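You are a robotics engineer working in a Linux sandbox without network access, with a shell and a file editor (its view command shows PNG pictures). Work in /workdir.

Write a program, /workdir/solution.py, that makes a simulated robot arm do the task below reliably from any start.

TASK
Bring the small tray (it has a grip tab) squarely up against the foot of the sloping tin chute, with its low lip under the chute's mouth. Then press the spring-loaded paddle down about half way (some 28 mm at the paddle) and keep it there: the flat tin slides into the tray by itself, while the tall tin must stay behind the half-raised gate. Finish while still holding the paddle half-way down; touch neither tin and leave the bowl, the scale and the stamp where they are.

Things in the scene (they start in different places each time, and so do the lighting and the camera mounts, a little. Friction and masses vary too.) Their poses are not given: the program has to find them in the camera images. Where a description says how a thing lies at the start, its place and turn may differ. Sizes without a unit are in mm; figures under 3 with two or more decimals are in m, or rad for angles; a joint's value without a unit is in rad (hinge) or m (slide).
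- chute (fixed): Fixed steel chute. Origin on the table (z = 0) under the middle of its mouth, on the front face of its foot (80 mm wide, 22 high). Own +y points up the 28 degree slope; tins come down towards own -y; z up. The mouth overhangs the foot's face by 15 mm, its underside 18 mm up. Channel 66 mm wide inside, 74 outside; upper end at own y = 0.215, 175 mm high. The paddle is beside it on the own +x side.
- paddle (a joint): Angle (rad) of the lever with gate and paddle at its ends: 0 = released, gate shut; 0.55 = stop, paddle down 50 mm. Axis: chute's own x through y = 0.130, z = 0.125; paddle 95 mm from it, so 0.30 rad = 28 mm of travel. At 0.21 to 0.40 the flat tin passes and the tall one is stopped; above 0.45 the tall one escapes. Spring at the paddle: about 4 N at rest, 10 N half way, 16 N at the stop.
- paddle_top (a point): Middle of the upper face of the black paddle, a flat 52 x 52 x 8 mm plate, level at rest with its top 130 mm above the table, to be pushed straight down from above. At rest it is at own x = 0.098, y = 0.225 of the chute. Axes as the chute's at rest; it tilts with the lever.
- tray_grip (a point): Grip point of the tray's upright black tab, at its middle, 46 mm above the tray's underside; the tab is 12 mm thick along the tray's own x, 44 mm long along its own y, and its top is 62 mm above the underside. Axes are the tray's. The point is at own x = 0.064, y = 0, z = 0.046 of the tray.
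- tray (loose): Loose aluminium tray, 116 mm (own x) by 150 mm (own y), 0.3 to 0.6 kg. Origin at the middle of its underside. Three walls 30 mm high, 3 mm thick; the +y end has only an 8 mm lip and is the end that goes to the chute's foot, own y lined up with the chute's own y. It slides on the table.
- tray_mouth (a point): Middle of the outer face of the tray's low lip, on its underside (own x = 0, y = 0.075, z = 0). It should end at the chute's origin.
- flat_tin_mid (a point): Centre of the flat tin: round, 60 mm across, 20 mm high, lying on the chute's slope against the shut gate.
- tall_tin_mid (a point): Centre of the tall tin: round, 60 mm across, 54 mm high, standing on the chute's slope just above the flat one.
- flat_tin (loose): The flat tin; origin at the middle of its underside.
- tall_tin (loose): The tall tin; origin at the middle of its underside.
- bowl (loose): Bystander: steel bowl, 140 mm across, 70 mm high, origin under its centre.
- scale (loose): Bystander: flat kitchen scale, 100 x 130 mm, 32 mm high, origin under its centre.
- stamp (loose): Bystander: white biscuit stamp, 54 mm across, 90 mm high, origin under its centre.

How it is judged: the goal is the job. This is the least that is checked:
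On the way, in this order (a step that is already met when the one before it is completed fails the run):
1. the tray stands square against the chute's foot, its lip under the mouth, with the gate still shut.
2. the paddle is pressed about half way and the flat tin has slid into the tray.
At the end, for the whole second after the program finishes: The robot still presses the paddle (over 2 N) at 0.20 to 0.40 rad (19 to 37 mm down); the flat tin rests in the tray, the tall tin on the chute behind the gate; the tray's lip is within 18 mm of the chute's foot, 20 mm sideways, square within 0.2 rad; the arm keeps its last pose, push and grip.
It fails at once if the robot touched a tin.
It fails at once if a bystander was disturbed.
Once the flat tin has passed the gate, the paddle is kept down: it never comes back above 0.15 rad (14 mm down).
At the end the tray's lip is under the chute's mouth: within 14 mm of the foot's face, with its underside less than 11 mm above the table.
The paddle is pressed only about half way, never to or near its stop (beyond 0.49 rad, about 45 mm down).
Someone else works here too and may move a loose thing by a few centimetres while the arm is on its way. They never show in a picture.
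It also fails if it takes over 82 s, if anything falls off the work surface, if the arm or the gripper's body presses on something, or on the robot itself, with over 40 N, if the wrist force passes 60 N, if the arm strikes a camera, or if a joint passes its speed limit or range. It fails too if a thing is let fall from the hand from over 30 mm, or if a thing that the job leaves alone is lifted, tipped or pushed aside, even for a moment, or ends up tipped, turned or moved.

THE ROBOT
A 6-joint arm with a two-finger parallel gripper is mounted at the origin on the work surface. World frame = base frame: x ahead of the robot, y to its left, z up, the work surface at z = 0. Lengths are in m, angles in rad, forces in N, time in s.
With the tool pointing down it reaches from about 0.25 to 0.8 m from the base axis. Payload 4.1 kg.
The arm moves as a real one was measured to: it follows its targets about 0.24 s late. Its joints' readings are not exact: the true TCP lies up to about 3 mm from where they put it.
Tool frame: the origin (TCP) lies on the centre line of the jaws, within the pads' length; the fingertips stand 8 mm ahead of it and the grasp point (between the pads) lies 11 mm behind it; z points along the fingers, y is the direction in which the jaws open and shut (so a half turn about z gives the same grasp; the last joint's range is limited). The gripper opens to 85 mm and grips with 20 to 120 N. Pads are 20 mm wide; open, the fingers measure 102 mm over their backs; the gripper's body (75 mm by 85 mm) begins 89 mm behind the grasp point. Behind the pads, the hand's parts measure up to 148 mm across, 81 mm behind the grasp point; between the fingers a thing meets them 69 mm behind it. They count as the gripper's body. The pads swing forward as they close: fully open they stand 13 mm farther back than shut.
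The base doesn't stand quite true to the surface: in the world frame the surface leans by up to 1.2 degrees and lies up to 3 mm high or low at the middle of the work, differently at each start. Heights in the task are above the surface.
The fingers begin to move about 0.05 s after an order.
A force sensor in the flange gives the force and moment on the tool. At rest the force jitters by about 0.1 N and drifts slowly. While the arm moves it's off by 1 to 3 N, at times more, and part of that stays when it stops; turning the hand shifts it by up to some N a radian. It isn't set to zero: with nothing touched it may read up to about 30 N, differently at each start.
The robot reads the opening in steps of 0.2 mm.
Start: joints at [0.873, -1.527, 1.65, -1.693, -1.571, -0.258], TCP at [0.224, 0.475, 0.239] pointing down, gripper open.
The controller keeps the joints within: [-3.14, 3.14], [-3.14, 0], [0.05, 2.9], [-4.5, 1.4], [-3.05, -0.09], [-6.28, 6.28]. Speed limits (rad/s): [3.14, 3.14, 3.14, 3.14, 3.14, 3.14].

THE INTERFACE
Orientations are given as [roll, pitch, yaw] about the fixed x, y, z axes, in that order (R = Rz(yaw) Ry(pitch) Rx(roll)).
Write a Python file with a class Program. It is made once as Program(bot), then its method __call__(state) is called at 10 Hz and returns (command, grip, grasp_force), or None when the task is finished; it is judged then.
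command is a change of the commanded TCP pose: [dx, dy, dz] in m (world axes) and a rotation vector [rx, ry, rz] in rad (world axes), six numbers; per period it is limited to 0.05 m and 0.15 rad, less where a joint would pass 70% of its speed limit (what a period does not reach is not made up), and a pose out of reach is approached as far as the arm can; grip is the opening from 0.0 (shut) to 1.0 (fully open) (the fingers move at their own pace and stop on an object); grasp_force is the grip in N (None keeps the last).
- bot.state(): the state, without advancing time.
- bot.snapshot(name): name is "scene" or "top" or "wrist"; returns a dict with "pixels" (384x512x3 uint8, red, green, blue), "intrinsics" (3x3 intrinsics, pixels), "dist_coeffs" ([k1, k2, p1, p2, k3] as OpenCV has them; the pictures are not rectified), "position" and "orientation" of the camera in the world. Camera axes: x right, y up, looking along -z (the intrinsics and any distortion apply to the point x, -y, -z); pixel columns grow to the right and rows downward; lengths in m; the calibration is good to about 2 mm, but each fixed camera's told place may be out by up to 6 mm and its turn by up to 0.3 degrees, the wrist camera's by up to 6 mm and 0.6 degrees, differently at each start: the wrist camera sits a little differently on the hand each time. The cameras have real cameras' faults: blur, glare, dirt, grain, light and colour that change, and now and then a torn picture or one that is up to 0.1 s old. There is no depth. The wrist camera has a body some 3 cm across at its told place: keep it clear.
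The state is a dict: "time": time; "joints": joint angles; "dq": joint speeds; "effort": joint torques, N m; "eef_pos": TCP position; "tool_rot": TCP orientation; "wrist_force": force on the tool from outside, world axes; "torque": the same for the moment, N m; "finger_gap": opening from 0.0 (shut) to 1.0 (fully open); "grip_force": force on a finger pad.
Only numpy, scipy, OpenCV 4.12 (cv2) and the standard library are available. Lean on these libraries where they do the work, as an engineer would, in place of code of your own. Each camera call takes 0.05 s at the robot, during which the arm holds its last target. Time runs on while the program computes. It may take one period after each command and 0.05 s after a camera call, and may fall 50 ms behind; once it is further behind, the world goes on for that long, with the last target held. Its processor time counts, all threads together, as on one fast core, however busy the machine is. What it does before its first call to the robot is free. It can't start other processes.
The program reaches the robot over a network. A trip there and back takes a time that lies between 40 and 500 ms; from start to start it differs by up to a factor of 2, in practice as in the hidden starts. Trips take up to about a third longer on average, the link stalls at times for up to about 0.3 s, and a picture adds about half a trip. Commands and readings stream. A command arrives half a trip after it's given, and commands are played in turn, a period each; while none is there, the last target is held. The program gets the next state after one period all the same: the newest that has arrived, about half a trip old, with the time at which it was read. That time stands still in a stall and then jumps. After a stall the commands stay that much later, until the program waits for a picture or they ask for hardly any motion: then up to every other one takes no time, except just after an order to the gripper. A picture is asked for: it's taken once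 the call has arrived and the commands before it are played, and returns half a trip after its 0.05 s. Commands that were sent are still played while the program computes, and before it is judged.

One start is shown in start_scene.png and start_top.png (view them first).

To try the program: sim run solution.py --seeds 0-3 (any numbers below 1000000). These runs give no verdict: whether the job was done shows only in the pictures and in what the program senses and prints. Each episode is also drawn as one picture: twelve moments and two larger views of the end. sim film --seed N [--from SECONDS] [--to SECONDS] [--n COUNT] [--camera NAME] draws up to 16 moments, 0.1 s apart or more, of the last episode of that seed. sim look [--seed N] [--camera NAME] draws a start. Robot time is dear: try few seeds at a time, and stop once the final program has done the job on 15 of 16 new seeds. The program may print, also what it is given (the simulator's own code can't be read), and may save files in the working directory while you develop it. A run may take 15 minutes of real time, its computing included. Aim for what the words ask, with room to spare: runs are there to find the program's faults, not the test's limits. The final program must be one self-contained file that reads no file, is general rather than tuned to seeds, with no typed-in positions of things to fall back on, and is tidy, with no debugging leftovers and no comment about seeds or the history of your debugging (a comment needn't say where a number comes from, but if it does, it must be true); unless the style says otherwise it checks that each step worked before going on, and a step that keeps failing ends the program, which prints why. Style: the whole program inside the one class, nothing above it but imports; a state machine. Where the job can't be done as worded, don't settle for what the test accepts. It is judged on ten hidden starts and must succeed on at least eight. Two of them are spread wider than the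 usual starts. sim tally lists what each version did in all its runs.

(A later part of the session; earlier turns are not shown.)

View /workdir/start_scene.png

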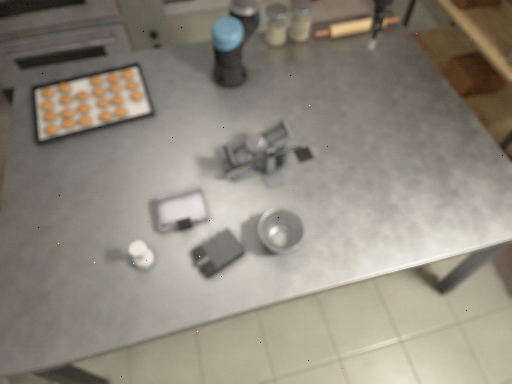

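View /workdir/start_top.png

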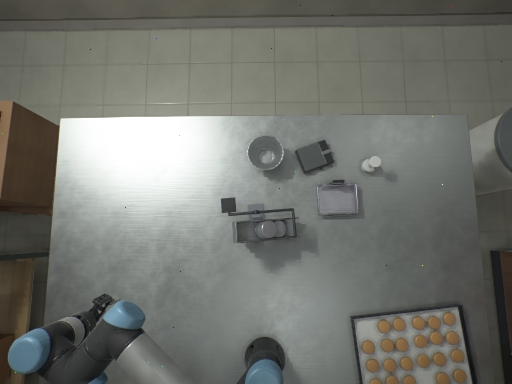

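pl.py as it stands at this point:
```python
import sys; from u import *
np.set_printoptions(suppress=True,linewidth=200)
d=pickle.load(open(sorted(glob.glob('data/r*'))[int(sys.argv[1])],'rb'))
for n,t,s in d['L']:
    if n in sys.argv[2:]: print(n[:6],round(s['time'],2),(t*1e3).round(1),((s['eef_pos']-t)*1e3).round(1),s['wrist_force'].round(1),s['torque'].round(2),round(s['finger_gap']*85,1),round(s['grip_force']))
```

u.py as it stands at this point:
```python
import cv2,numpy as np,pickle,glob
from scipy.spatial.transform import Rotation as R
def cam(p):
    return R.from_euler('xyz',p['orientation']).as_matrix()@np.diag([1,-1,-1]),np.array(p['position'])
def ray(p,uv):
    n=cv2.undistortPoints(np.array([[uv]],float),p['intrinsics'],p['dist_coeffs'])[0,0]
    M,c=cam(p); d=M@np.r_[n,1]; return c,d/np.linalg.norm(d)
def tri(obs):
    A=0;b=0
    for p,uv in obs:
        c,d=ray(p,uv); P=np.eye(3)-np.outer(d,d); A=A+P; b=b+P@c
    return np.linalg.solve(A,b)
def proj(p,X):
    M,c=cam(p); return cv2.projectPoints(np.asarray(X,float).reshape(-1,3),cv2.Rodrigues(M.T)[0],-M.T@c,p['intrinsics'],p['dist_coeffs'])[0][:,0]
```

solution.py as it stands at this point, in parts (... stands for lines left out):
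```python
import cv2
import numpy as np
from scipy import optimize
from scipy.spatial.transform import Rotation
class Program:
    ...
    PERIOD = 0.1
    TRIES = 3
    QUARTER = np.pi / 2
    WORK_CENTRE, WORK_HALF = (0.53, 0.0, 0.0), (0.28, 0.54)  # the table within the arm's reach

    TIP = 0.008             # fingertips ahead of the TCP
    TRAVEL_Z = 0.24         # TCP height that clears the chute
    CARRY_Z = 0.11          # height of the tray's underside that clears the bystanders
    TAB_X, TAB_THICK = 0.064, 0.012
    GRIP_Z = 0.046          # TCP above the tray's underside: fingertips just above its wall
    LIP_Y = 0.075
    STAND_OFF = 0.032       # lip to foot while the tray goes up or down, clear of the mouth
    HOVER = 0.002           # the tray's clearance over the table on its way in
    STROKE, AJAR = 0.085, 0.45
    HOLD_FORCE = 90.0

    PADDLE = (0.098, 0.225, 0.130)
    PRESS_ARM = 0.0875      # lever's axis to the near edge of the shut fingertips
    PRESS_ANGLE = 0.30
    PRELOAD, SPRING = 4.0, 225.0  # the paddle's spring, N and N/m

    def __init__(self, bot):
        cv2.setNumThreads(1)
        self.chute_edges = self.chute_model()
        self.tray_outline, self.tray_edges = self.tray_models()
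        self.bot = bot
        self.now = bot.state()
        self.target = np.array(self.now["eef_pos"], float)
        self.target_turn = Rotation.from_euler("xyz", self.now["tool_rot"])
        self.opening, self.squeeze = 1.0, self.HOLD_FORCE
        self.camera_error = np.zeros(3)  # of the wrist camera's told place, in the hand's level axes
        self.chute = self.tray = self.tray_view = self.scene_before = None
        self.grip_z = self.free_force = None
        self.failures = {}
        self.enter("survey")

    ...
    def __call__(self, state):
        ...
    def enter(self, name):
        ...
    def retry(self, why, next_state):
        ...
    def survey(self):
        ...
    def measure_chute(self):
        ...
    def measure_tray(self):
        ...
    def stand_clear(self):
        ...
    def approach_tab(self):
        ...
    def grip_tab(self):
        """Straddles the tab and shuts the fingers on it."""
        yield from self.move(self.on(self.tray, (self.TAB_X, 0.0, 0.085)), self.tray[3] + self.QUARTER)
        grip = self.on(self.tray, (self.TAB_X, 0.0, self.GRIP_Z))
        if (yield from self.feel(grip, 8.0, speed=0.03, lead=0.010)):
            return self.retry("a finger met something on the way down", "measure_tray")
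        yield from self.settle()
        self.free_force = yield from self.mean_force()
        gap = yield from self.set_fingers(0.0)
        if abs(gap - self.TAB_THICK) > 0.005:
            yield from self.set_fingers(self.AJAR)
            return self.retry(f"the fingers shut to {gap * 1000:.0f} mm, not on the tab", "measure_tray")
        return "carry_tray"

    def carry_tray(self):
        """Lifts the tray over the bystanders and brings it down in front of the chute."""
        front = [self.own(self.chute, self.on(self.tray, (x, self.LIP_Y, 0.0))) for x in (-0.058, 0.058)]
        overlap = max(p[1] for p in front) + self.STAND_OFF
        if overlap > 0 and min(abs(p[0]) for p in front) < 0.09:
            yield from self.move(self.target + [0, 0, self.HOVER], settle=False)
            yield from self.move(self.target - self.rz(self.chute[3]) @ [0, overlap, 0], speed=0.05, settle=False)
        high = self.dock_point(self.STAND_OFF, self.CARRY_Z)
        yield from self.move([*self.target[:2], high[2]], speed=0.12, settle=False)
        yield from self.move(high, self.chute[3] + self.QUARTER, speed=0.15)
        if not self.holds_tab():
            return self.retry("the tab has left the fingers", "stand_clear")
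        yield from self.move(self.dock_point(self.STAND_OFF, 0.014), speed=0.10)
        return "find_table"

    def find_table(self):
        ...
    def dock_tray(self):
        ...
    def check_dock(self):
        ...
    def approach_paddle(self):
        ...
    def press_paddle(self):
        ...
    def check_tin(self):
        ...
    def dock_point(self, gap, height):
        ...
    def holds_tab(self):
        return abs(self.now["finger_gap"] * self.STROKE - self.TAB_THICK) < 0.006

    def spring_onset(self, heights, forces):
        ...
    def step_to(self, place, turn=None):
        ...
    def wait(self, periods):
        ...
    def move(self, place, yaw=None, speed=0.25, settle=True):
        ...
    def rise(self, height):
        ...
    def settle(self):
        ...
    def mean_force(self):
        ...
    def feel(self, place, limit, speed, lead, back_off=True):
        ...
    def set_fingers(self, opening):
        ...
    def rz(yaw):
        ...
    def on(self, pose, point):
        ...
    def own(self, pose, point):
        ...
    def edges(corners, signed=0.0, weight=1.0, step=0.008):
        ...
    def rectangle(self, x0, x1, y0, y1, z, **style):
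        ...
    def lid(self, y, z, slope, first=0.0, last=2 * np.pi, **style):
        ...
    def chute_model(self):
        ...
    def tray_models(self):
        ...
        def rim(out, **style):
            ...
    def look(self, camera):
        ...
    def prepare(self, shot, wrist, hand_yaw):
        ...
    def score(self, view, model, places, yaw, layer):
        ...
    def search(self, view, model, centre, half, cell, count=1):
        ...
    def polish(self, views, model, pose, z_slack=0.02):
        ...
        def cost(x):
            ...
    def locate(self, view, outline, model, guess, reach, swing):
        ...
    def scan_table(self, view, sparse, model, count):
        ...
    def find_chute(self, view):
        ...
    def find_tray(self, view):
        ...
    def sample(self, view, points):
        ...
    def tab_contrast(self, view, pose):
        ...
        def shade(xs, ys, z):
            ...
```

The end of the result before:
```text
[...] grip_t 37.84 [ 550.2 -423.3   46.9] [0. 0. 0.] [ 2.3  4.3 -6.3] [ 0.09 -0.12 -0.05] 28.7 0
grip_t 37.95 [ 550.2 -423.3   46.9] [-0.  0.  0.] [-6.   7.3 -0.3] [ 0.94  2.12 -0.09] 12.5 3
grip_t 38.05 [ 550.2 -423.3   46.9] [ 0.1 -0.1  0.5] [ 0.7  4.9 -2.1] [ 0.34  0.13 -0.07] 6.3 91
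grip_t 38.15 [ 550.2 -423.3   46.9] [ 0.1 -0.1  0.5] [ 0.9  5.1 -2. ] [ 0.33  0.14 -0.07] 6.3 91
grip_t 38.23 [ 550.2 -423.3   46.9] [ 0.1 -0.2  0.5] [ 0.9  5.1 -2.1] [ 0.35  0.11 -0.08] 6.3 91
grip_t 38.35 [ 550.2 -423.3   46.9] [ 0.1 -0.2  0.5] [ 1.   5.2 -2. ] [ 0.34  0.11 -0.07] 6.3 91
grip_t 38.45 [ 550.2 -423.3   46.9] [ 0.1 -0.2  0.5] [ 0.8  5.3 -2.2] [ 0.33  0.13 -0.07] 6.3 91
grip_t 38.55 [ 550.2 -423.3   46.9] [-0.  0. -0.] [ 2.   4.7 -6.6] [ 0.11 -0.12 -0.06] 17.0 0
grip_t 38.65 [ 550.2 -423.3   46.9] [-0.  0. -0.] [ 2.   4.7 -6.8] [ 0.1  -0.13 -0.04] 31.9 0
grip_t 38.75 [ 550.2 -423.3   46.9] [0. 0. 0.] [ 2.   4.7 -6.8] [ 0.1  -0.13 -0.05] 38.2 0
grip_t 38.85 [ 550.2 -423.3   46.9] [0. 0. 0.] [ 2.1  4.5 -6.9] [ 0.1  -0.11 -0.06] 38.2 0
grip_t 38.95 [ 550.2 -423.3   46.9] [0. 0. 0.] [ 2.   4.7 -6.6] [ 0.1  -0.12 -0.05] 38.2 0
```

```bash
cd /workdir; python3 - <<'E'
s=open('solution.py').read()
s=s.replace("HOLD_FORCE = 90.0","HOLD_FORCE = 70.0")
s=s.replace("if abs(gap - self.TAB_THICK) > 0.005:","if not self.holds_tab():")
s=s.replace('''        return abs(self.now["finger_gap"] * self.STROKE - self.TAB_THICK) < 0.006''','''        """The fingers flex under load, so the 12 mm tab reads some millimetres thinner."""
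        return 0.003 < self.now["finger_gap"] * self.STROKE < 0.016''')
s=s.replace("TAB_X, TAB_THICK = 0.064, 0.012","TAB_X = 0.064")
s=s.replace("        self.free_force = yield from self.mean_force()\n","").replace("self.grip_z = self.free_force = None","self.grip_z = None")
open('solution.py','w').write(s)
E
cat solution.py wrap.txt > dev.py; sim run dev.py --seeds 0;python3 pl.py -1 carry_tray | awk 'NR%4==1'; python3 pl.py -1 find_table dock_tray press_paddle
```

```text
seed 0: ran (48.74 s, 2.44 s of it while the program computed)
  peaks (forces smoothed over 0.04 s; joint_speed as a share of its limit): {'wrist_N': 24.98, 'joint_speed': 0.54}
  printed:
    0.0 -> survey
    0.3 -> measure_chute
       fit [ 0.5065 -0.0452  0.0079 -0.1919] 0.89
       fit [ 0.5095 -0.0489  0.0073 -0.1894] 0.89
    8.2 -> measure_tray
       fit [ 0.4881 -0.3992  0.0008 -0.3718] 0.86
    11.3 -> approach_tab
       fit [ 0.4892 -0.3997  0.0012 -0.371 ] 0.78
    13.3 -> grip_tab
    17.6 -> carry_tray
    22.8 -> find_table
    26.5 -> dock_tray
    32.3 -> check_dock
       fit [ 0.496  -0.1201  0.0025 -0.1794] 0.68
    Tray's lip: 0.8 mm from the foot, -0.3 mm sideways, 0.011 rad askew
    34.4 -> approach_paddle
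    38.5 -> press_paddle
    Paddle: 24.6 mm down, 11.0 N
    45.2 -> check_tin
    46.5 -> None
    log 17992162607 chute [ 0.5098 -0.0456  0.0076 -0.1906] e [-0.0034 -0.0003  0.    ] gz -0.004409288569203675
seed 0 drawn, picture: /workdir/pics/film_6_0.png
1 run
carry_ 17.74 [ 548.4 -422.7   49.2] [ 0.1 -0.1 -2.5] [ 0.6  4.7 -3.2] [ 0.28  0.13 -0.05] 7.5 72
carry_ 18.14 [ 548.4 -422.7  104.9] [ -0.2   0.3 -55.6] [  1.2   4.2 -12.5] [ 0.02 -0.42 -0.05] 7.5 71
carry_ 18.53 [ 548.4 -422.7  160.7] [  0.1  -0.1 -66.2] [  1.3   4.5 -11.4] [ 0.05 -0.41 -0.05] 7.5 71
carry_ 18.94 [ 548.6 -405.3  163.6] [ -0.1 -17.6 -11.5] [  2.3   4.6 -11.6] [ 0.04 -0.39 -0.05] 7.5 71
carry_ 19.34 [ 549.7 -337.2  163.6] [ -1.1 -70.4  -1. ] [  1.5   3.  -13.2] [-0.09 -0.38 -0.03] 7.5 71
carry_ 19.74 [ 551.1 -248.3  163.6] [ -1.1 -98.2  -0.3] [  0.4   3.6 -11.8] [-0.01 -0.37 -0.04] 7.5 71
carry_ 20.13 [ 552.1 -180.2  163.6] [ -0.5 -82.2  -0.2] [  2.    3.1 -12. ] [ 0.08 -0.38 -0.05] 7.5 71
carry_ 20.54 [ 552.4 -162.8  163.6] [ -0.1 -26.9  -0.3] [  0.9   4.8 -11.3] [ 0.19 -0.38 -0.05] 7.5 71
carry_ 20.94 [ 552.4 -162.8  163.6] [-0.1 -1.7 -0.4] [  0.4   3.8 -12.1] [ 0.12 -0.36 -0.04] 7.5 71
carry_ 21.34 [ 552.4 -162.8  154.4] [-0.2  0.1  8.8] [  0.7   4.1 -11.6] [ 0.09 -0.37 -0.04] 7.5 71
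carry_ 21.73 [ 552.4 -162.8  100.8] [-0.   0.1 54.8] [  1.1   5.1 -10.8] [ 0.11 -0.37 -0.06] 7.5 71
carry_ 22.14 [ 552.4 -162.8   67.6] [ 0.2 -0.1 40.6] [  1.6   4.9 -11.6] [ 0.09 -0.38 -0.06] 7.5 71
carry_ 22.53 [ 552.4 -162.8   67.6] [-0.1  0.1  4.2] [  1.    4.7 -11.7] [ 0.09 -0.41 -0.05] 7.5 71
find_t 22.94 [ 552.4 -162.8   66.8] [-0.2  0.2  0.6] [  0.9   4.9 -11.2] [ 0.11 -0.37 -0.04] 7.5 71
find_t 23.04 [ 552.4 -162.8   66. ] [-0.2  0.2  1.3] [  1.1   4.7 -11.3] [ 0.11 -0.38 -0.06] 7.5 71
find_t 23.14 [ 552.4 -162.8   65.2] [-0.2  0.2  2.1] [  0.9   4.8 -11.4] [ 0.11 -0.37 -0.04] 7.5 71
find_t 23.24 [ 552.4 -162.8   64.4] [-0.2  0.2  2.7] [  0.6   4.4 -11.1] [ 0.11 -0.37 -0.05] 7.5 71
find_t 23.33 [ 552.4 -162.8   64.1] [-0.2  0.2  2.6] [  0.8   4.9 -11.2] [ 0.11 -0.39 -0.05] 7.5 71
find_t 23.44 [ 552.4 -162.8   63.6] [-0.2  0.2  2.3] [  0.6   5.1 -11.4] [ 0.1  -0.37 -0.06] 7.5 71
find_t 23.54 [ 552.4 -162.8   62.9] [-0.2  0.2  2.3] [  0.9   4.9 -11.1] [ 0.1  -0.39 -0.03] 7.5 71
find_t 23.64 [ 552.4 -162.8   62.2] [-0.2  0.2  2.3] [  0.6   4.3 -11.4] [ 0.1  -0.37 -0.05] 7.5 71
find_t 23.74 [ 552.4 -162.8   61.6] [-0.2  0.2  2.5] [  0.8   4.4 -11.4] [ 0.1  -0.37 -0.04] 7.5 71
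find_t 23.83 [ 552.4 -162.8   61. ] [-0.2  0.2  2.5] [  1.    4.3 -11.3] [ 0.09 -0.37 -0.04] 7.5 71
find_t 23.94 [ 552.4 -162.8   60.5] [-0.2  0.2  2.4] [  1.3   4.7 -11.2] [ 0.1  -0.38 -0.04] 7.5 71
find_t 24.02 [ 552.4 -162.8   59.9] [-0.2  0.2  2.4] [  0.7   4.8 -11.7] [ 0.1  -0.37 -0.04] 7.5 71
find_t 24.06 [ 552.4 -162.8   59.3] [-0.2  0.2  2.8] [  0.8   4.5 -12. ] [ 0.1  -0.38 -0.03] 7.5 71
find_t 24.06 [ 552.4 -162.8   59.1] [-0.2  0.2  3. ] [  0.8   4.5 -12. ] [ 0.1  -0.38 -0.03] 7.5 71
find_t 24.34 [ 552.4 -162.8   59.1] [-0.2  0.2  1.3] [  1.    3.9 -11.1] [ 0.09 -0.39 -0.05] 7.5 71
find_t 24.44 [ 552.4 -162.8   58.3] [-0.2  0.2  1.7] [  0.8   4.2 -11.1] [ 0.08 -0.38 -0.05] 7.5 71
find_t 24.54 [ 552.4 -162.8   57.5] [-0.2  0.2  2.1] [  0.8   4.5 -11.1] [ 0.1  -0.38 -0.04] 7.5 71
find_t 24.62 [ 552.4 -162.8   56.7] [-0.2  0.2  2.6] [  1.1   4.6 -11. ] [ 0.1  -0.37 -0.04] 7.5 71
find_t 24.74 [ 552.4 -162.8   56.3] [-0.2  0.2  2.5] [  0.2   4.3 -11.1] [ 0.12 -0.35 -0.05] 7.5 71
find_t 24.84 [ 552.4 -162.8   55.8] [-0.2  0.2  2.5] [  1.1   4.9 -11.1] [ 0.11 -0.36 -0.06] 7.5 71
find_t 24.93 [ 552.4 -162.8   55.3] [-0.2  0.2  2.4] [  0.5   5.  -11.3] [ 0.11 -0.37 -0.05] 7.5 71
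find_t 25.04 [ 552.4 -162.8   54.7] [-0.2  0.2  2.3] [  0.8   4.2 -11.5] [ 0.08 -0.37 -0.05] 7.5 71
find_t 25.14 [ 552.4 -162.8   53.9] [-0.2  0.2  2.4] [  0.8   4.3 -11.3] [ 0.1  -0.38 -0.05] 7.5 71
find_t 25.23 [ 552.4 -162.8   53.4] [-0.2  0.2  2.5] [  1.    4.1 -11.4] [ 0.11 -0.37 -0.04] 7.5 71
find_t 25.34 [ 552.4 -162.8   52.9] [-0.2  0.2  2.4] [  0.4   4.8 -11.4] [ 0.12 -0.36 -0.05] 7.5 71
find_t 25.44 [ 552.4 -162.8   52.3] [-0.2  0.2  2.4] [  0.8   4.7 -11.5] [ 0.11 -0.39 -0.04] 7.5 71
find_t 25.54 [ 552.4 -162.8   51.7] [-0.2  0.2  2.4] [  0.8   4.5 -11.1] [ 0.1  -0.35 -0.05] 7.5 71
find_t 25.64 [ 552.4 -162.8   51.1] [-0.2  0.2  2.4] [  0.7   4.8 -11.3] [ 0.1  -0.36 -0.04] 7.5 71
find_t 25.73 [ 552.4 -162.8   50.5] [-0.2  0.2  2.5] [  0.5   4.6 -10.6] [ 0.1  -0.36 -0.05] 7.5 71
find_t 25.84 [ 552.4 -162.8   50. ] [-0.2  0.2  2.4] [  0.6   4.6 -10.8] [ 0.09 -0.36 -0.06] 7.5 71
find_t 25.94 [ 552.4 -162.8   49.3] [-0.2  0.2  2.4] [  0.9   4.4 -11.2] [ 0.1  -0.36 -0.04] 7.5 71
find_t 26.04 [ 552.4 -162.8   48.8] [-0.2  0.2  2.4] [  0.7   4.3 -10.6] [ 0.12 -0.36 -0.04] 7.5 71
find_t 26.14 [ 552.4 -162.8   48.1] [-0.2  0.2  2.4] [  1.    4.3 -11.3] [ 0.09 -0.37 -0.04] 7.5 71
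find_t 26.24 [ 552.4 -162.8   47.6] [-0.2  0.2  2.4] [  0.4   4.3 -11. ] [ 0.1  -0.37 -0.06] 7.5 71
find_t 26.34 [ 552.4 -162.8   47. ] [-0.2  0.1  2.4] [  1.    4.1 -10.4] [ 0.12 -0.31 -0.04] 7.5 71
find_t 26.44 [ 552.4 -162.8   46.4] [-0.   0.   2.7] [-1.2  5.2 -1.8] [ 0.43  0.4  -0.04] 7.5 72
find_t 26.53 [ 552.4 -162.8   49.2] [ 0.2 -0.1 -0.1] [-2.3  6.2  4.3] [ 0.69  0.82 -0.06] 7.5 73
dock_t 26.63 [ 552.4 -162.8   49.7] [ 0.5 -0.2 -0.7] [-3.8  7.1 10.6] [ 0.94  1.31 -0.06] 7.5 73
dock_t 26.74 [ 552.4 -162.8   50.7] [ 0.7 -0.3 -1.8] [-5.2  7.7 17.8] [ 1.24  1.85 -0.09] 7.5 74
dock_t 26.82 [ 552.4 -162.8   51.2] [ 0.8 -0.4 -2.2] [-4.6  6.6 14.1] [ 0.98  1.57 -0.08] 7.5 74
dock_t 26.92 [ 552.6 -161.8   51.2] [ 0.3 -1.3 -2.1] [-2.1  5.   2.6] [ 0.36  0.66 -0.07] 7.5 73
dock_t 26.92 [ 553.1 -158.9   51.2] [-0.3 -4.1 -2.1] [-2.1  5.   2.6] [ 0.36  0.66 -0.07] 7.5 73
dock_t 27.13 [ 553.9 -154.8   51.2] [-1.7 -7.9 -1.6] [  0.9   4.2 -11.6] [ 0.09 -0.33 -0.03] 7.5 71
dock_t 27.24 [ 554.8 -150.2   51.2] [ -2.6 -12.3  -1. ] [  0.9   4.8 -11.8] [ 0.1  -0.39 -0.06] 7.5 71
dock_t 27.34 [ 555.6 -146.    51.2] [ -3.3 -15.8  -0.6] [  1.1   4.6 -11.9] [ 0.07 -0.38 -0.04] 7.5 71
dock_t 27.43 [ 556.2 -143.2   51.2] [ -3.6 -17.4  -0.5] [  0.8   4.3 -11.7] [ 0.06 -0.37 -0.03] 7.5 71
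dock_t 27.54 [ 556.4 -142.2   51.2] [ -3.2 -15.2  -0.4] [  1.1   4.2 -11.8] [ 0.06 -0.37 -0.04] 7.5 71
dock_t 27.63 [ 556.4 -142.2   51.2] [ -2.5 -11.9  -0.4] [  0.3   4.5 -11.5] [ 0.07 -0.36 -0.07] 7.5 71
dock_t 27.73 [ 556.4 -142.2   51.2] [-1.8 -8.1 -0.4] [  0.6   4.  -12. ] [ 0.09 -0.36 -0.03] 7.5 71
dock_t 27.82 [ 556.4 -142.2   51.2] [-1.2 -4.9 -0.4] [  0.5   4.3 -11.8] [ 0.14 -0.38 -0.05] 7.5 71
dock_t 27.94 [ 556.4 -142.2   51.2] [-0.6 -2.1 -0.4] [  0.3   3.9 -11.8] [ 0.12 -0.37 -0.04] 7.5 71
dock_t 28.04 [ 556.4 -142.2   51.2] [-0.4 -0.9 -0.4] [  0.7   4.1 -11.3] [ 0.1  -0.37 -0.07] 7.5 71
dock_t 28.14 [ 556.4 -142.2   51.2] [-0.3 -0.3 -0.4] [  0.7   4.5 -12. ] [ 0.1  -0.37 -0.04] 7.5 71
dock_t 28.24 [ 556.5 -141.4   51.2] [-0.4 -0.8 -0.4] [  0.5   4.1 -11.9] [ 0.09 -0.36 -0.05] 7.5 71
dock_t 28.34 [ 556.7 -140.6   51.2] [-0.5 -1.5 -0.4] [  0.5   4.4 -11.6] [ 0.1  -0.37 -0.05] 7.5 71
dock_t 28.42 [ 556.8 -139.8   51.2] [-0.7 -2.2 -0.4] [  0.2   4.3 -11.4] [ 0.09 -0.35 -0.03] 7.5 71
dock_t 28.42 [ 557.  -139.1   51.2] [-0.8 -2.9 -0.4] [  0.2   4.3 -11.4] [ 0.09 -0.35 -0.03] 7.5 71
dock_t 28.42 [ 557.  -139.1   51.2] [-0.8 -2.9 -0.4] [  0.2   4.3 -11.4] [ 0.09 -0.35 -0.03] 7.5 71
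dock_t 28.73 [ 557.  -139.1   51.2] [-0.5 -1.3 -0.4] [  0.9   4.6 -12. ] [ 0.12 -0.38 -0.07] 7.5 71
dock_t 28.84 [ 557.1 -138.3   51.2] [-0.6 -1.7 -0.4] [  0.8   4.7 -11.9] [ 0.09 -0.38 -0.05] 7.5 71
dock_t 28.94 [ 557.3 -137.6   51.2] [-0.6 -2.1 -0.4] [  1.    4.5 -11.4] [ 0.1  -0.37 -0.05] 7.5 71
dock_t 29.03 [ 557.4 -136.8   51.2] [-0.7 -2.6 -0.4] [  0.7   4.2 -11.7] [ 0.09 -0.36 -0.05] 7.5 71
dock_t 29.13 [ 557.5 -136.4   51.2] [-0.7 -2.5 -0.4] [  0.7   4.  -11.5] [ 0.08 -0.38 -0.04] 7.5 71
dock_t 29.24 [ 557.5 -136.1   51.2] [-0.7 -2.3 -0.4] [  0.6   3.8 -11.9] [ 0.07 -0.39 -0.04] 7.5 71
dock_t 29.32 [ 557.7 -135.5   51.2] [-0.7 -2.3 -0.4] [  1.    3.8 -11.4] [ 0.08 -0.37 -0.05] 7.5 71
dock_t 29.44 [ 557.8 -134.9   51.2] [-0.7 -2.2 -0.4] [  0.6   4.2 -12. ] [ 0.09 -0.39 -0.04] 7.5 71
dock_t 29.54 [ 557.9 -134.2   51.2] [-0.7 -2.4 -0.4] [  0.5   4.5 -12. ] [ 0.09 -0.37 -0.03] 7.5 71
dock_t 29.64 [ 558.  -133.7   51.2] [-0.7 -2.4 -0.4] [  0.8   4.3 -12.4] [ 0.09 -0.37 -0.05] 7.5 71
dock_t 29.74 [ 558.1 -133.2   51.2] [-0.7 -2.4 -0.4] [  1.2   4.5 -12. ] [ 0.09 -0.39 -0.05] 7.5 71
dock_t 29.83 [ 558.2 -132.6   51.2] [-0.7 -2.4 -0.4] [  0.6   4.5 -12.1] [ 0.11 -0.36 -0.04] 7.5 71
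dock_t 29.94 [ 558.3 -132.1   51.2] [-0.7 -2.3 -0.4] [  0.7   4.6 -12. ] [ 0.09 -0.37 -0.03] 7.5 71
dock_t 30.03 [ 558.4 -131.5   51.2] [-0.7 -2.4 -0.4] [  0.6   4.1 -11.8] [ 0.08 -0.38 -0.03] 7.5 71
dock_t 30.14 [ 558.5 -130.9   51.2] [-0.7 -2.3 -0.4] [  0.7   4.2 -11.4] [ 0.1  -0.38 -0.04] 7.5 71
dock_t 30.15 [ 558.6 -130.4   51.2] [-0.8 -2.9 -0.4] [  0.5   4.  -11.5] [ 0.11 -0.38 -0.04] 7.5 71
dock_t 30.33 [ 558.7 -130.3   51.2] [-0.6 -1.9 -0.4] [  0.6   4.1 -11.5] [ 0.08 -0.38 -0.05] 7.5 71
dock_t 30.44 [ 558.8 -129.6   51.2] [-0.6 -2.1 -0.3] [  1.2   4.  -11.7] [ 0.08 -0.39 -0.04] 7.5 71
dock_t 30.54 [ 559.  -128.8   51.2] [-0.7 -2.4 -0.4] [  1.1   4.  -11.6] [ 0.07 -0.38 -0.04] 7.5 71
dock_t 30.64 [ 559.1 -128.3   51.2] [-0.7 -2.7 -0.3] [  0.5   1.8 -11.3] [-0.66 -0.25  0.02] 7.5 71
dock_t 30.74 [ 559.1 -128.    51.2] [-0.6 -2.6 -0.2] [ -0.2  -0.2 -10.5] [-1.41 -0.14  0.07] 7.5 71
dock_t 30.83 [ 559.2 -127.7   51.2] [-0.6 -2.6 -0.1] [  0.3  -2.7 -10.1] [-2.17 -0.06  0.15] 7.5 71
dock_t 30.94 [ 558.7 -130.3   51.2] [ 0.1  0.3 -0. ] [-0.6 -5.6 -9.2] [-2.95  0.05  0.18] 7.5 71
dock_t 31.03 [ 558.7 -130.3   50.7] [0.2 0.5 0.6] [-0.7 -7.  -9.2] [-3.43  0.08  0.22] 7.5 72
dock_t 31.14 [ 558.7 -130.3   49.7] [0.3 0.5 1.7] [-0.4 -6.7 -9.2] [-3.47  0.07  0.23] 7.5 72
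dock_t 31.24 [ 558.7 -130.3   49.2] [0.1 0.2 2. ] [  0.   -3.4 -11. ] [-2.52 -0.04  0.13] 7.5 71
dock_t 31.34 [ 558.7 -130.3   49.2] [-0.1 -0.1  1.6] [ -0.1  -1.9 -10.2] [-1.86 -0.1   0.11] 7.5 71
dock_t 31.43 [ 558.7 -130.3   49.2] [-0.1 -0.3  1.2] [ 0.2 -1.4 -9.7] [-1.56 -0.05  0.09] 7.5 71
dock_t 31.54 [ 558.7 -130.3   49.2] [-0.1 -0.5  0.6] [-0.1 -1.2 -7.6] [-1.53  0.09  0.1 ] 7.5 72
dock_t 31.64 [ 558.7 -130.3   49.2] [-0.1 -0.7  0.4] [-0.9 -1.3 -6.4] [-1.49  0.23  0.13] 7.5 72
dock_t 31.73 [ 558.7 -130.3   49.2] [-0.  -0.7  0.4] [-1.5 -0.7 -4.3] [-1.26  0.46  0.14] 7.5 72
dock_t 31.84 [ 558.7 -130.3   49.2] [-0.  -0.7  0.4] [-2.  -0.2 -3.3] [-1.17  0.57  0.17] 7.5 72
dock_t 31.94 [ 558.7 -130.3   49.2] [-0.  -0.2  0.1] [ 0.9  4.6 -7.1] [ 0.13 -0.09 -0.04] 17.2 0
dock_t 32.04 [ 558.7 -130.3   49.2] [-0. -0.  0.] [ 1.1  4.6 -7. ] [ 0.11 -0.1  -0.04] 32.1 0
dock_t 32.14 [ 558.7 -130.3   49.2] [-0. -0.  0.] [ 0.9  4.3 -6.7] [ 0.12 -0.1  -0.04] 38.2 0
dock_t 32.23 [ 558.7 -130.3   49.2] [0. 0. 0.] [ 1.   4.6 -6.8] [ 0.13 -0.1  -0.04] 38.2 0
dock_t 32.34 [ 558.7 -130.3   49.2] [0. 0. 0.] [ 1.   4.3 -6.8] [ 0.12 -0.11 -0.05] 38.2 0
press_ 38.56 [648.7 156.8 165.6] [-0. -0.  0.] [ 7.6 -1.5 -6.7] [-0.1  -0.24 -0.07] 0.0 0
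press_ 38.66 [648.7 156.8 165.6] [ 0. -0.  0.] [ 7.4 -1.1 -6.5] [-0.11 -0.23 -0.08] 0.0 0
press_ 38.76 [648.7 156.8 165.6] [-0.  0. -0.] [ 7.7 -1.5 -6.4] [-0.11 -0.23 -0.06] 0.0 0
press_ 38.86 [648.7 156.8 164.6] [0. 0. 1.] [ 7.3 -1.3 -6.6] [-0.12 -0.24 -0.07] 0.0 0
press_ 38.96 [648.7 156.8 163.6] [0. 0. 2.] [ 7.8 -1.2 -6.5] [-0.1  -0.23 -0.07] 0.0 0
press_ 39.06 [648.7 156.8 162.6] [0.  0.  2.9] [ 7.5 -1.2 -6.6] [-0.1  -0.23 -0.08] 0.0 0
press_ 39.16 [648.7 156.8 161.6] [0.  0.  3.4] [ 7.2 -0.9 -6.7] [-0.1  -0.22 -0.08] 0.0 0
press_ 39.26 [648.7 156.8 160.6] [ 0.  -0.   3.7] [ 7.3 -1.  -6.9] [-0.09 -0.22 -0.07] 0.0 0
press_ 39.35 [648.7 156.8 159.6] [0.  0.  3.9] [ 6.9 -0.8 -6.6] [-0.1  -0.21 -0.05] 0.0 0
press_ 39.46 [648.7 156.8 158.6] [0.  0.  3.8] [ 7.2 -0.7 -6.2] [-0.09 -0.23 -0.06] 0.0 0
press_ 39.55 [648.7 156.8 157.6] [0. 0. 4.] [ 7.3 -0.9 -6.9] [-0.09 -0.22 -0.07] 0.0 0
press_ 39.65 [648.7 156.8 156.6] [0. 0. 4.] [ 7.1 -0.6 -6.4] [-0.08 -0.22 -0.05] 0.0 0
press_ 39.76 [648.7 156.8 155.6] [-0.   0.   3.9] [ 7.  -1.3 -6.1] [-0.1  -0.23 -0.07] 0.0 0
press_ 39.85 [648.7 156.8 154.6] [0. 0. 4.] [ 7.3 -1.  -6.3] [-0.08 -0.22 -0.06] 0.0 0
press_ 39.95 [648.7 156.8 153.6] [0. 0. 4.] [ 7.3 -0.7 -6.5] [-0.09 -0.22 -0.07] 0.0 0
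press_ 40.06 [648.7 156.8 152.6] [-0.   0.   3.9] [ 7.1 -0.7 -7. ] [-0.11 -0.23 -0.07] 0.0 0
press_ 40.16 [648.7 156.8 151.6] [0.  0.  3.9] [ 7.  -1.  -6.8] [-0.11 -0.23 -0.07] 0.0 0
press_ 40.26 [648.7 156.8 150.6] [-0.   0.   3.9] [ 7.1 -1.1 -6.4] [-0.11 -0.22 -0.07] 0.0 0
press_ 40.36 [648.7 156.8 149.6] [0.  0.  3.9] [ 7.3 -0.9 -6.6] [-0.08 -0.22 -0.05] 0.0 0
press_ 40.46 [648.7 156.8 148.6] [-0.   0.   3.9] [ 7.3 -0.5 -6.3] [-0.09 -0.23 -0.07] 0.0 0
press_ 40.56 [648.7 156.8 147.6] [0.  0.  3.9] [ 7.5 -0.9 -6.4] [-0.1  -0.21 -0.07] 0.0 0
press_ 40.66 [648.7 156.8 146.6] [-0.  -0.   3.9] [ 7.7 -1.1 -6.2] [-0.07 -0.24 -0.06] 0.0 0
press_ 40.76 [648.7 156.8 145.6] [0.  0.  3.9] [ 7.2 -0.8 -6.4] [-0.09 -0.22 -0.06] 0.0 0
press_ 40.85 [648.7 156.8 144.6] [0. 0. 4.] [ 6.8 -0.6 -6.6] [-0.07 -0.22 -0.07] 0.0 0
press_ 40.96 [648.7 156.8 143.6] [0.  0.  3.9] [ 7.1 -1.1 -6.3] [-0.09 -0.22 -0.06] 0.0 0
press_ 41.06 [648.7 156.8 142.6] [-0.   0.   3.9] [ 6.9 -1.1 -6.6] [-0.09 -0.21 -0.07] 0.0 0
press_ 41.16 [648.7 156.8 141.6] [0.  0.  3.9] [ 7.6 -1.4 -6.4] [-0.08 -0.24 -0.08] 0.0 0
press_ 41.26 [648.7 156.8 140.6] [0.  0.  3.9] [ 7.4 -1.1 -5.6] [-0.06 -0.19 -0.07] 0.0 1
press_ 41.36 [648.7 156.8 139.6] [0.1 0.1 4.3] [ 4.9 -0.8 -1.9] [-0.02  0.48 -0.05] -0.0 2
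press_ 41.46 [648.7 156.8 138.8] [0.  0.1 4.1] [ 5.3 -0.9 -1.8] [ 0.    0.48 -0.07] -0.0 3
press_ 41.55 [648.7 156.8 137.9] [0.1 0.1 4.2] [ 4.6 -0.2 -0.7] [ 0.03  0.5  -0.06] -0.0 3
press_ 41.66 [648.7 156.8 137.1] [0.1 0.1 4. ] [ 4.9  0.1 -0.7] [ 0.05  0.51 -0.08] -0.0 3
press_ 41.76 [648.7 156.8 136.1] [0.1 0.1 4.1] [ 4.8  0.3 -0.2] [ 0.09  0.52 -0.07] -0.0 3
press_ 41.86 [648.6 156.5 134.9] [0.2 0.4 4.4] [ 4.3 -0.5  0.1] [ 0.11  0.54 -0.08] -0.0 3
press_ 41.96 [648.5 155.8 131.7] [0.3 1.1 6.8] [ 4.7 -0.7  0.5] [ 0.09  0.57 -0.08] -0.0 3
press_ 42.06 [648.3 154.8 127.4] [ 0.5  2.  10.2] [ 5.  -0.4  0.4] [ 0.13  0.59 -0.09] -0.0 4
press_ 42.16 [648.1 153.9 123.1] [ 0.7  2.9 13.4] [4.9 0.  0.6] [ 0.24  0.59 -0.08] -0.0 4
press_ 42.26 [648.  153.2 119.9] [ 0.8  3.4 14.5] [5.1 2.  1.7] [ 0.77  0.56 -0.09] -0.0 4
press_ 42.36 [647.9 152.9 118.7] [ 0.8  3.3 12.7] [5.6 3.5 2. ] [ 1.41  0.4  -0.09] -0.0 5
press_ 42.44 [647.9 152.9 118.7] [0.6 2.8 9.7] [5.2 5.5 3.1] [ 1.92  0.34 -0.09] -0.0 5
press_ 42.56 [647.9 152.9 118.7] [0.6 2.1 5.9] [5.7 6.8 3. ] [ 2.24  0.07 -0.07] -0.0 5
press_ 42.65 [647.9 152.9 118.7] [0.6 1.5 3.7] [7.2 4.6 3.5] [ 1.63 -0.19 -0.09] -0.0 6
press_ 42.76 [647.9 152.9 118.7] [0.6 1.1 2.3] [6.9 4.9 3.9] [ 1.66 -0.07 -0.09] -0.0 6
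press_ 42.86 [647.9 152.9 118.7] [0.5 1.  1.7] [6.9 5.6 4.3] [ 1.68 -0.05 -0.08] -0.0 6
press_ 42.96 [647.9 152.9 118.7] [0.5 0.9 1.4] [6.9 5.2 4.3] [ 1.69 -0.03 -0.08] -0.0 6
press_ 43.06 [647.9 152.9 118.7] [0.5 0.9 1.3] [6.8 5.2 4.3] [ 1.7  -0.03 -0.08] -0.0 6
press_ 43.16 [647.9 152.9 118.7] [0.5 0.9 1.3] [6.7 5.3 4.3] [ 1.69 -0.02 -0.08] -0.0 6
press_ 43.25 [647.9 152.9 118.7] [0.5 0.9 1.2] [6.7 5.  4.2] [ 1.69 -0.01 -0.08] -0.0 6
press_ 43.36 [647.9 152.9 118.7] [0.5 0.9 1.2] [6.9 5.3 4.3] [ 1.69 -0.03 -0.09] -0.0 6
press_ 43.45 [647.9 152.9 118.7] [0.5 0.9 1.2] [6.8 5.4 4.2] [ 1.7  -0.03 -0.08] -0.0 6
press_ 43.56 [647.9 152.9 118.7] [0.5 0.9 1.2] [6.9 5.4 4.6] [ 1.69 -0.04 -0.07] -0.0 6
press_ 43.65 [647.9 152.9 118.7] [0.5 0.9 1.2] [6.5 5.4 4.2] [ 1.71 -0.01 -0.09] -0.0 6
press_ 43.76 [647.9 152.9 118.7] [0.5 0.9 1.2] [6.6 5.3 4.3] [ 1.71 -0.03 -0.1 ] -0.0 6
press_ 43.86 [647.9 152.9 118.7] [0.5 0.9 1.2] [6.6 5.5 4.3] [ 1.69 -0.01 -0.07] -0.0 6
press_ 43.88 [647.9 152.9 118.7] [0.5 0.9 1.2] [6.8 5.  4.3] [ 1.7  -0.03 -0.09] -0.0 6
press_ 44.06 [647.9 152.9 118.7] [0.5 0.9 1.2] [6.8 5.3 4.3] [ 1.7  -0.   -0.08] -0.0 6
press_ 44.16 [647.9 152.9 118.7] [0.5 0.9 1.2] [6.6 5.1 4.3] [ 1.69 -0.02 -0.07] -0.0 6
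press_ 44.26 [647.9 152.9 118.7] [0.5 0.9 1.2] [6.8 5.3 4.3] [ 1.69 -0.03 -0.08] -0.0 6
press_ 44.36 [647.9 152.9 118.7] [0.5 0.9 1.2] [6.8 5.  4.2] [ 1.7  -0.01 -0.08] -0.0 6
press_ 44.46 [647.9 152.9 118.7] [0.5 0.9 1.2] [6.6 5.2 4.3] [ 1.69 -0.01 -0.09] -0.0 6
press_ 44.56 [647.9 152.9 118.7] [0.5 0.9 1.2] [6.7 5.3 4.4] [ 1.7  -0.01 -0.08] -0.0 6
press_ 44.66 [647.9 152.9 118.7] [0.5 0.9 1.2] [7.1 5.4 4.1] [ 1.7  -0.01 -0.08] -0.0 6
press_ 44.74 [647.9 152.9 118.7] [0.5 0.9 1.2] [6.4 5.2 4.1] [ 1.71 -0.03 -0.08] -0.0 6
press_ 44.86 [647.9 152.9 118.7] [0.5 0.9 1.2] [6.6 5.1 4.5] [ 1.71 -0.03 -0.09] -0.0 6
press_ 44.96 [647.9 152.9 118.7] [0.5 0.9 1.2] [6.5 5.1 4.5] [ 1.7  -0.02 -0.07] -0.0 6
press_ 45.06 [647.9 152.9 118.7] [0.5 0.9 1.2] [6.4 5.2 4.5] [ 1.7  -0.02 -0.08] -0.0 6
press_ 45.16 [647.9 152.9 118.7] [0.5 0.9 1.2] [6.7 5.2 4.3] [ 1.7  -0.03 -0.06] -0.0 6
```

View /workdir/pics/film_6_0.png

```bash
cd /workdir; cat > sh.py <<'E'
import sys; from u import *
rows=[]
for f in sorted(glob.glob('data/r*'))[int(sys.argv[1]):]:
    d=pickle.load(open(f,'rb')); S=d['S']; c=d['chute']
    def crop(p):
        u=proj(p,c[:3]+[0,0.02,.05])[0].astype(int); return cv2.resize(cv2.getRectSubPix(np.ascontiguousarray(p['pixels'][...,::-1]),(128,96),(float(u[0]),float(u[1]))),(512,384),interpolation=cv2.INTER_CUBIC)
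    b=[p for p in S if p['st']=='approach_paddle'][-1]; w=[p for p in S if p['st']=='check_dock'][-1]
    rows.append(np.hstack([(255*(w['pixels'][...,::-1]/255)**.6).astype('u1'),crop(b),crop(S[-2]),crop(S[-3])]))
cv2.imwrite('m.png',np.vstack(rows))
E
python3 sh.py -1
```

View /workdir/m.png

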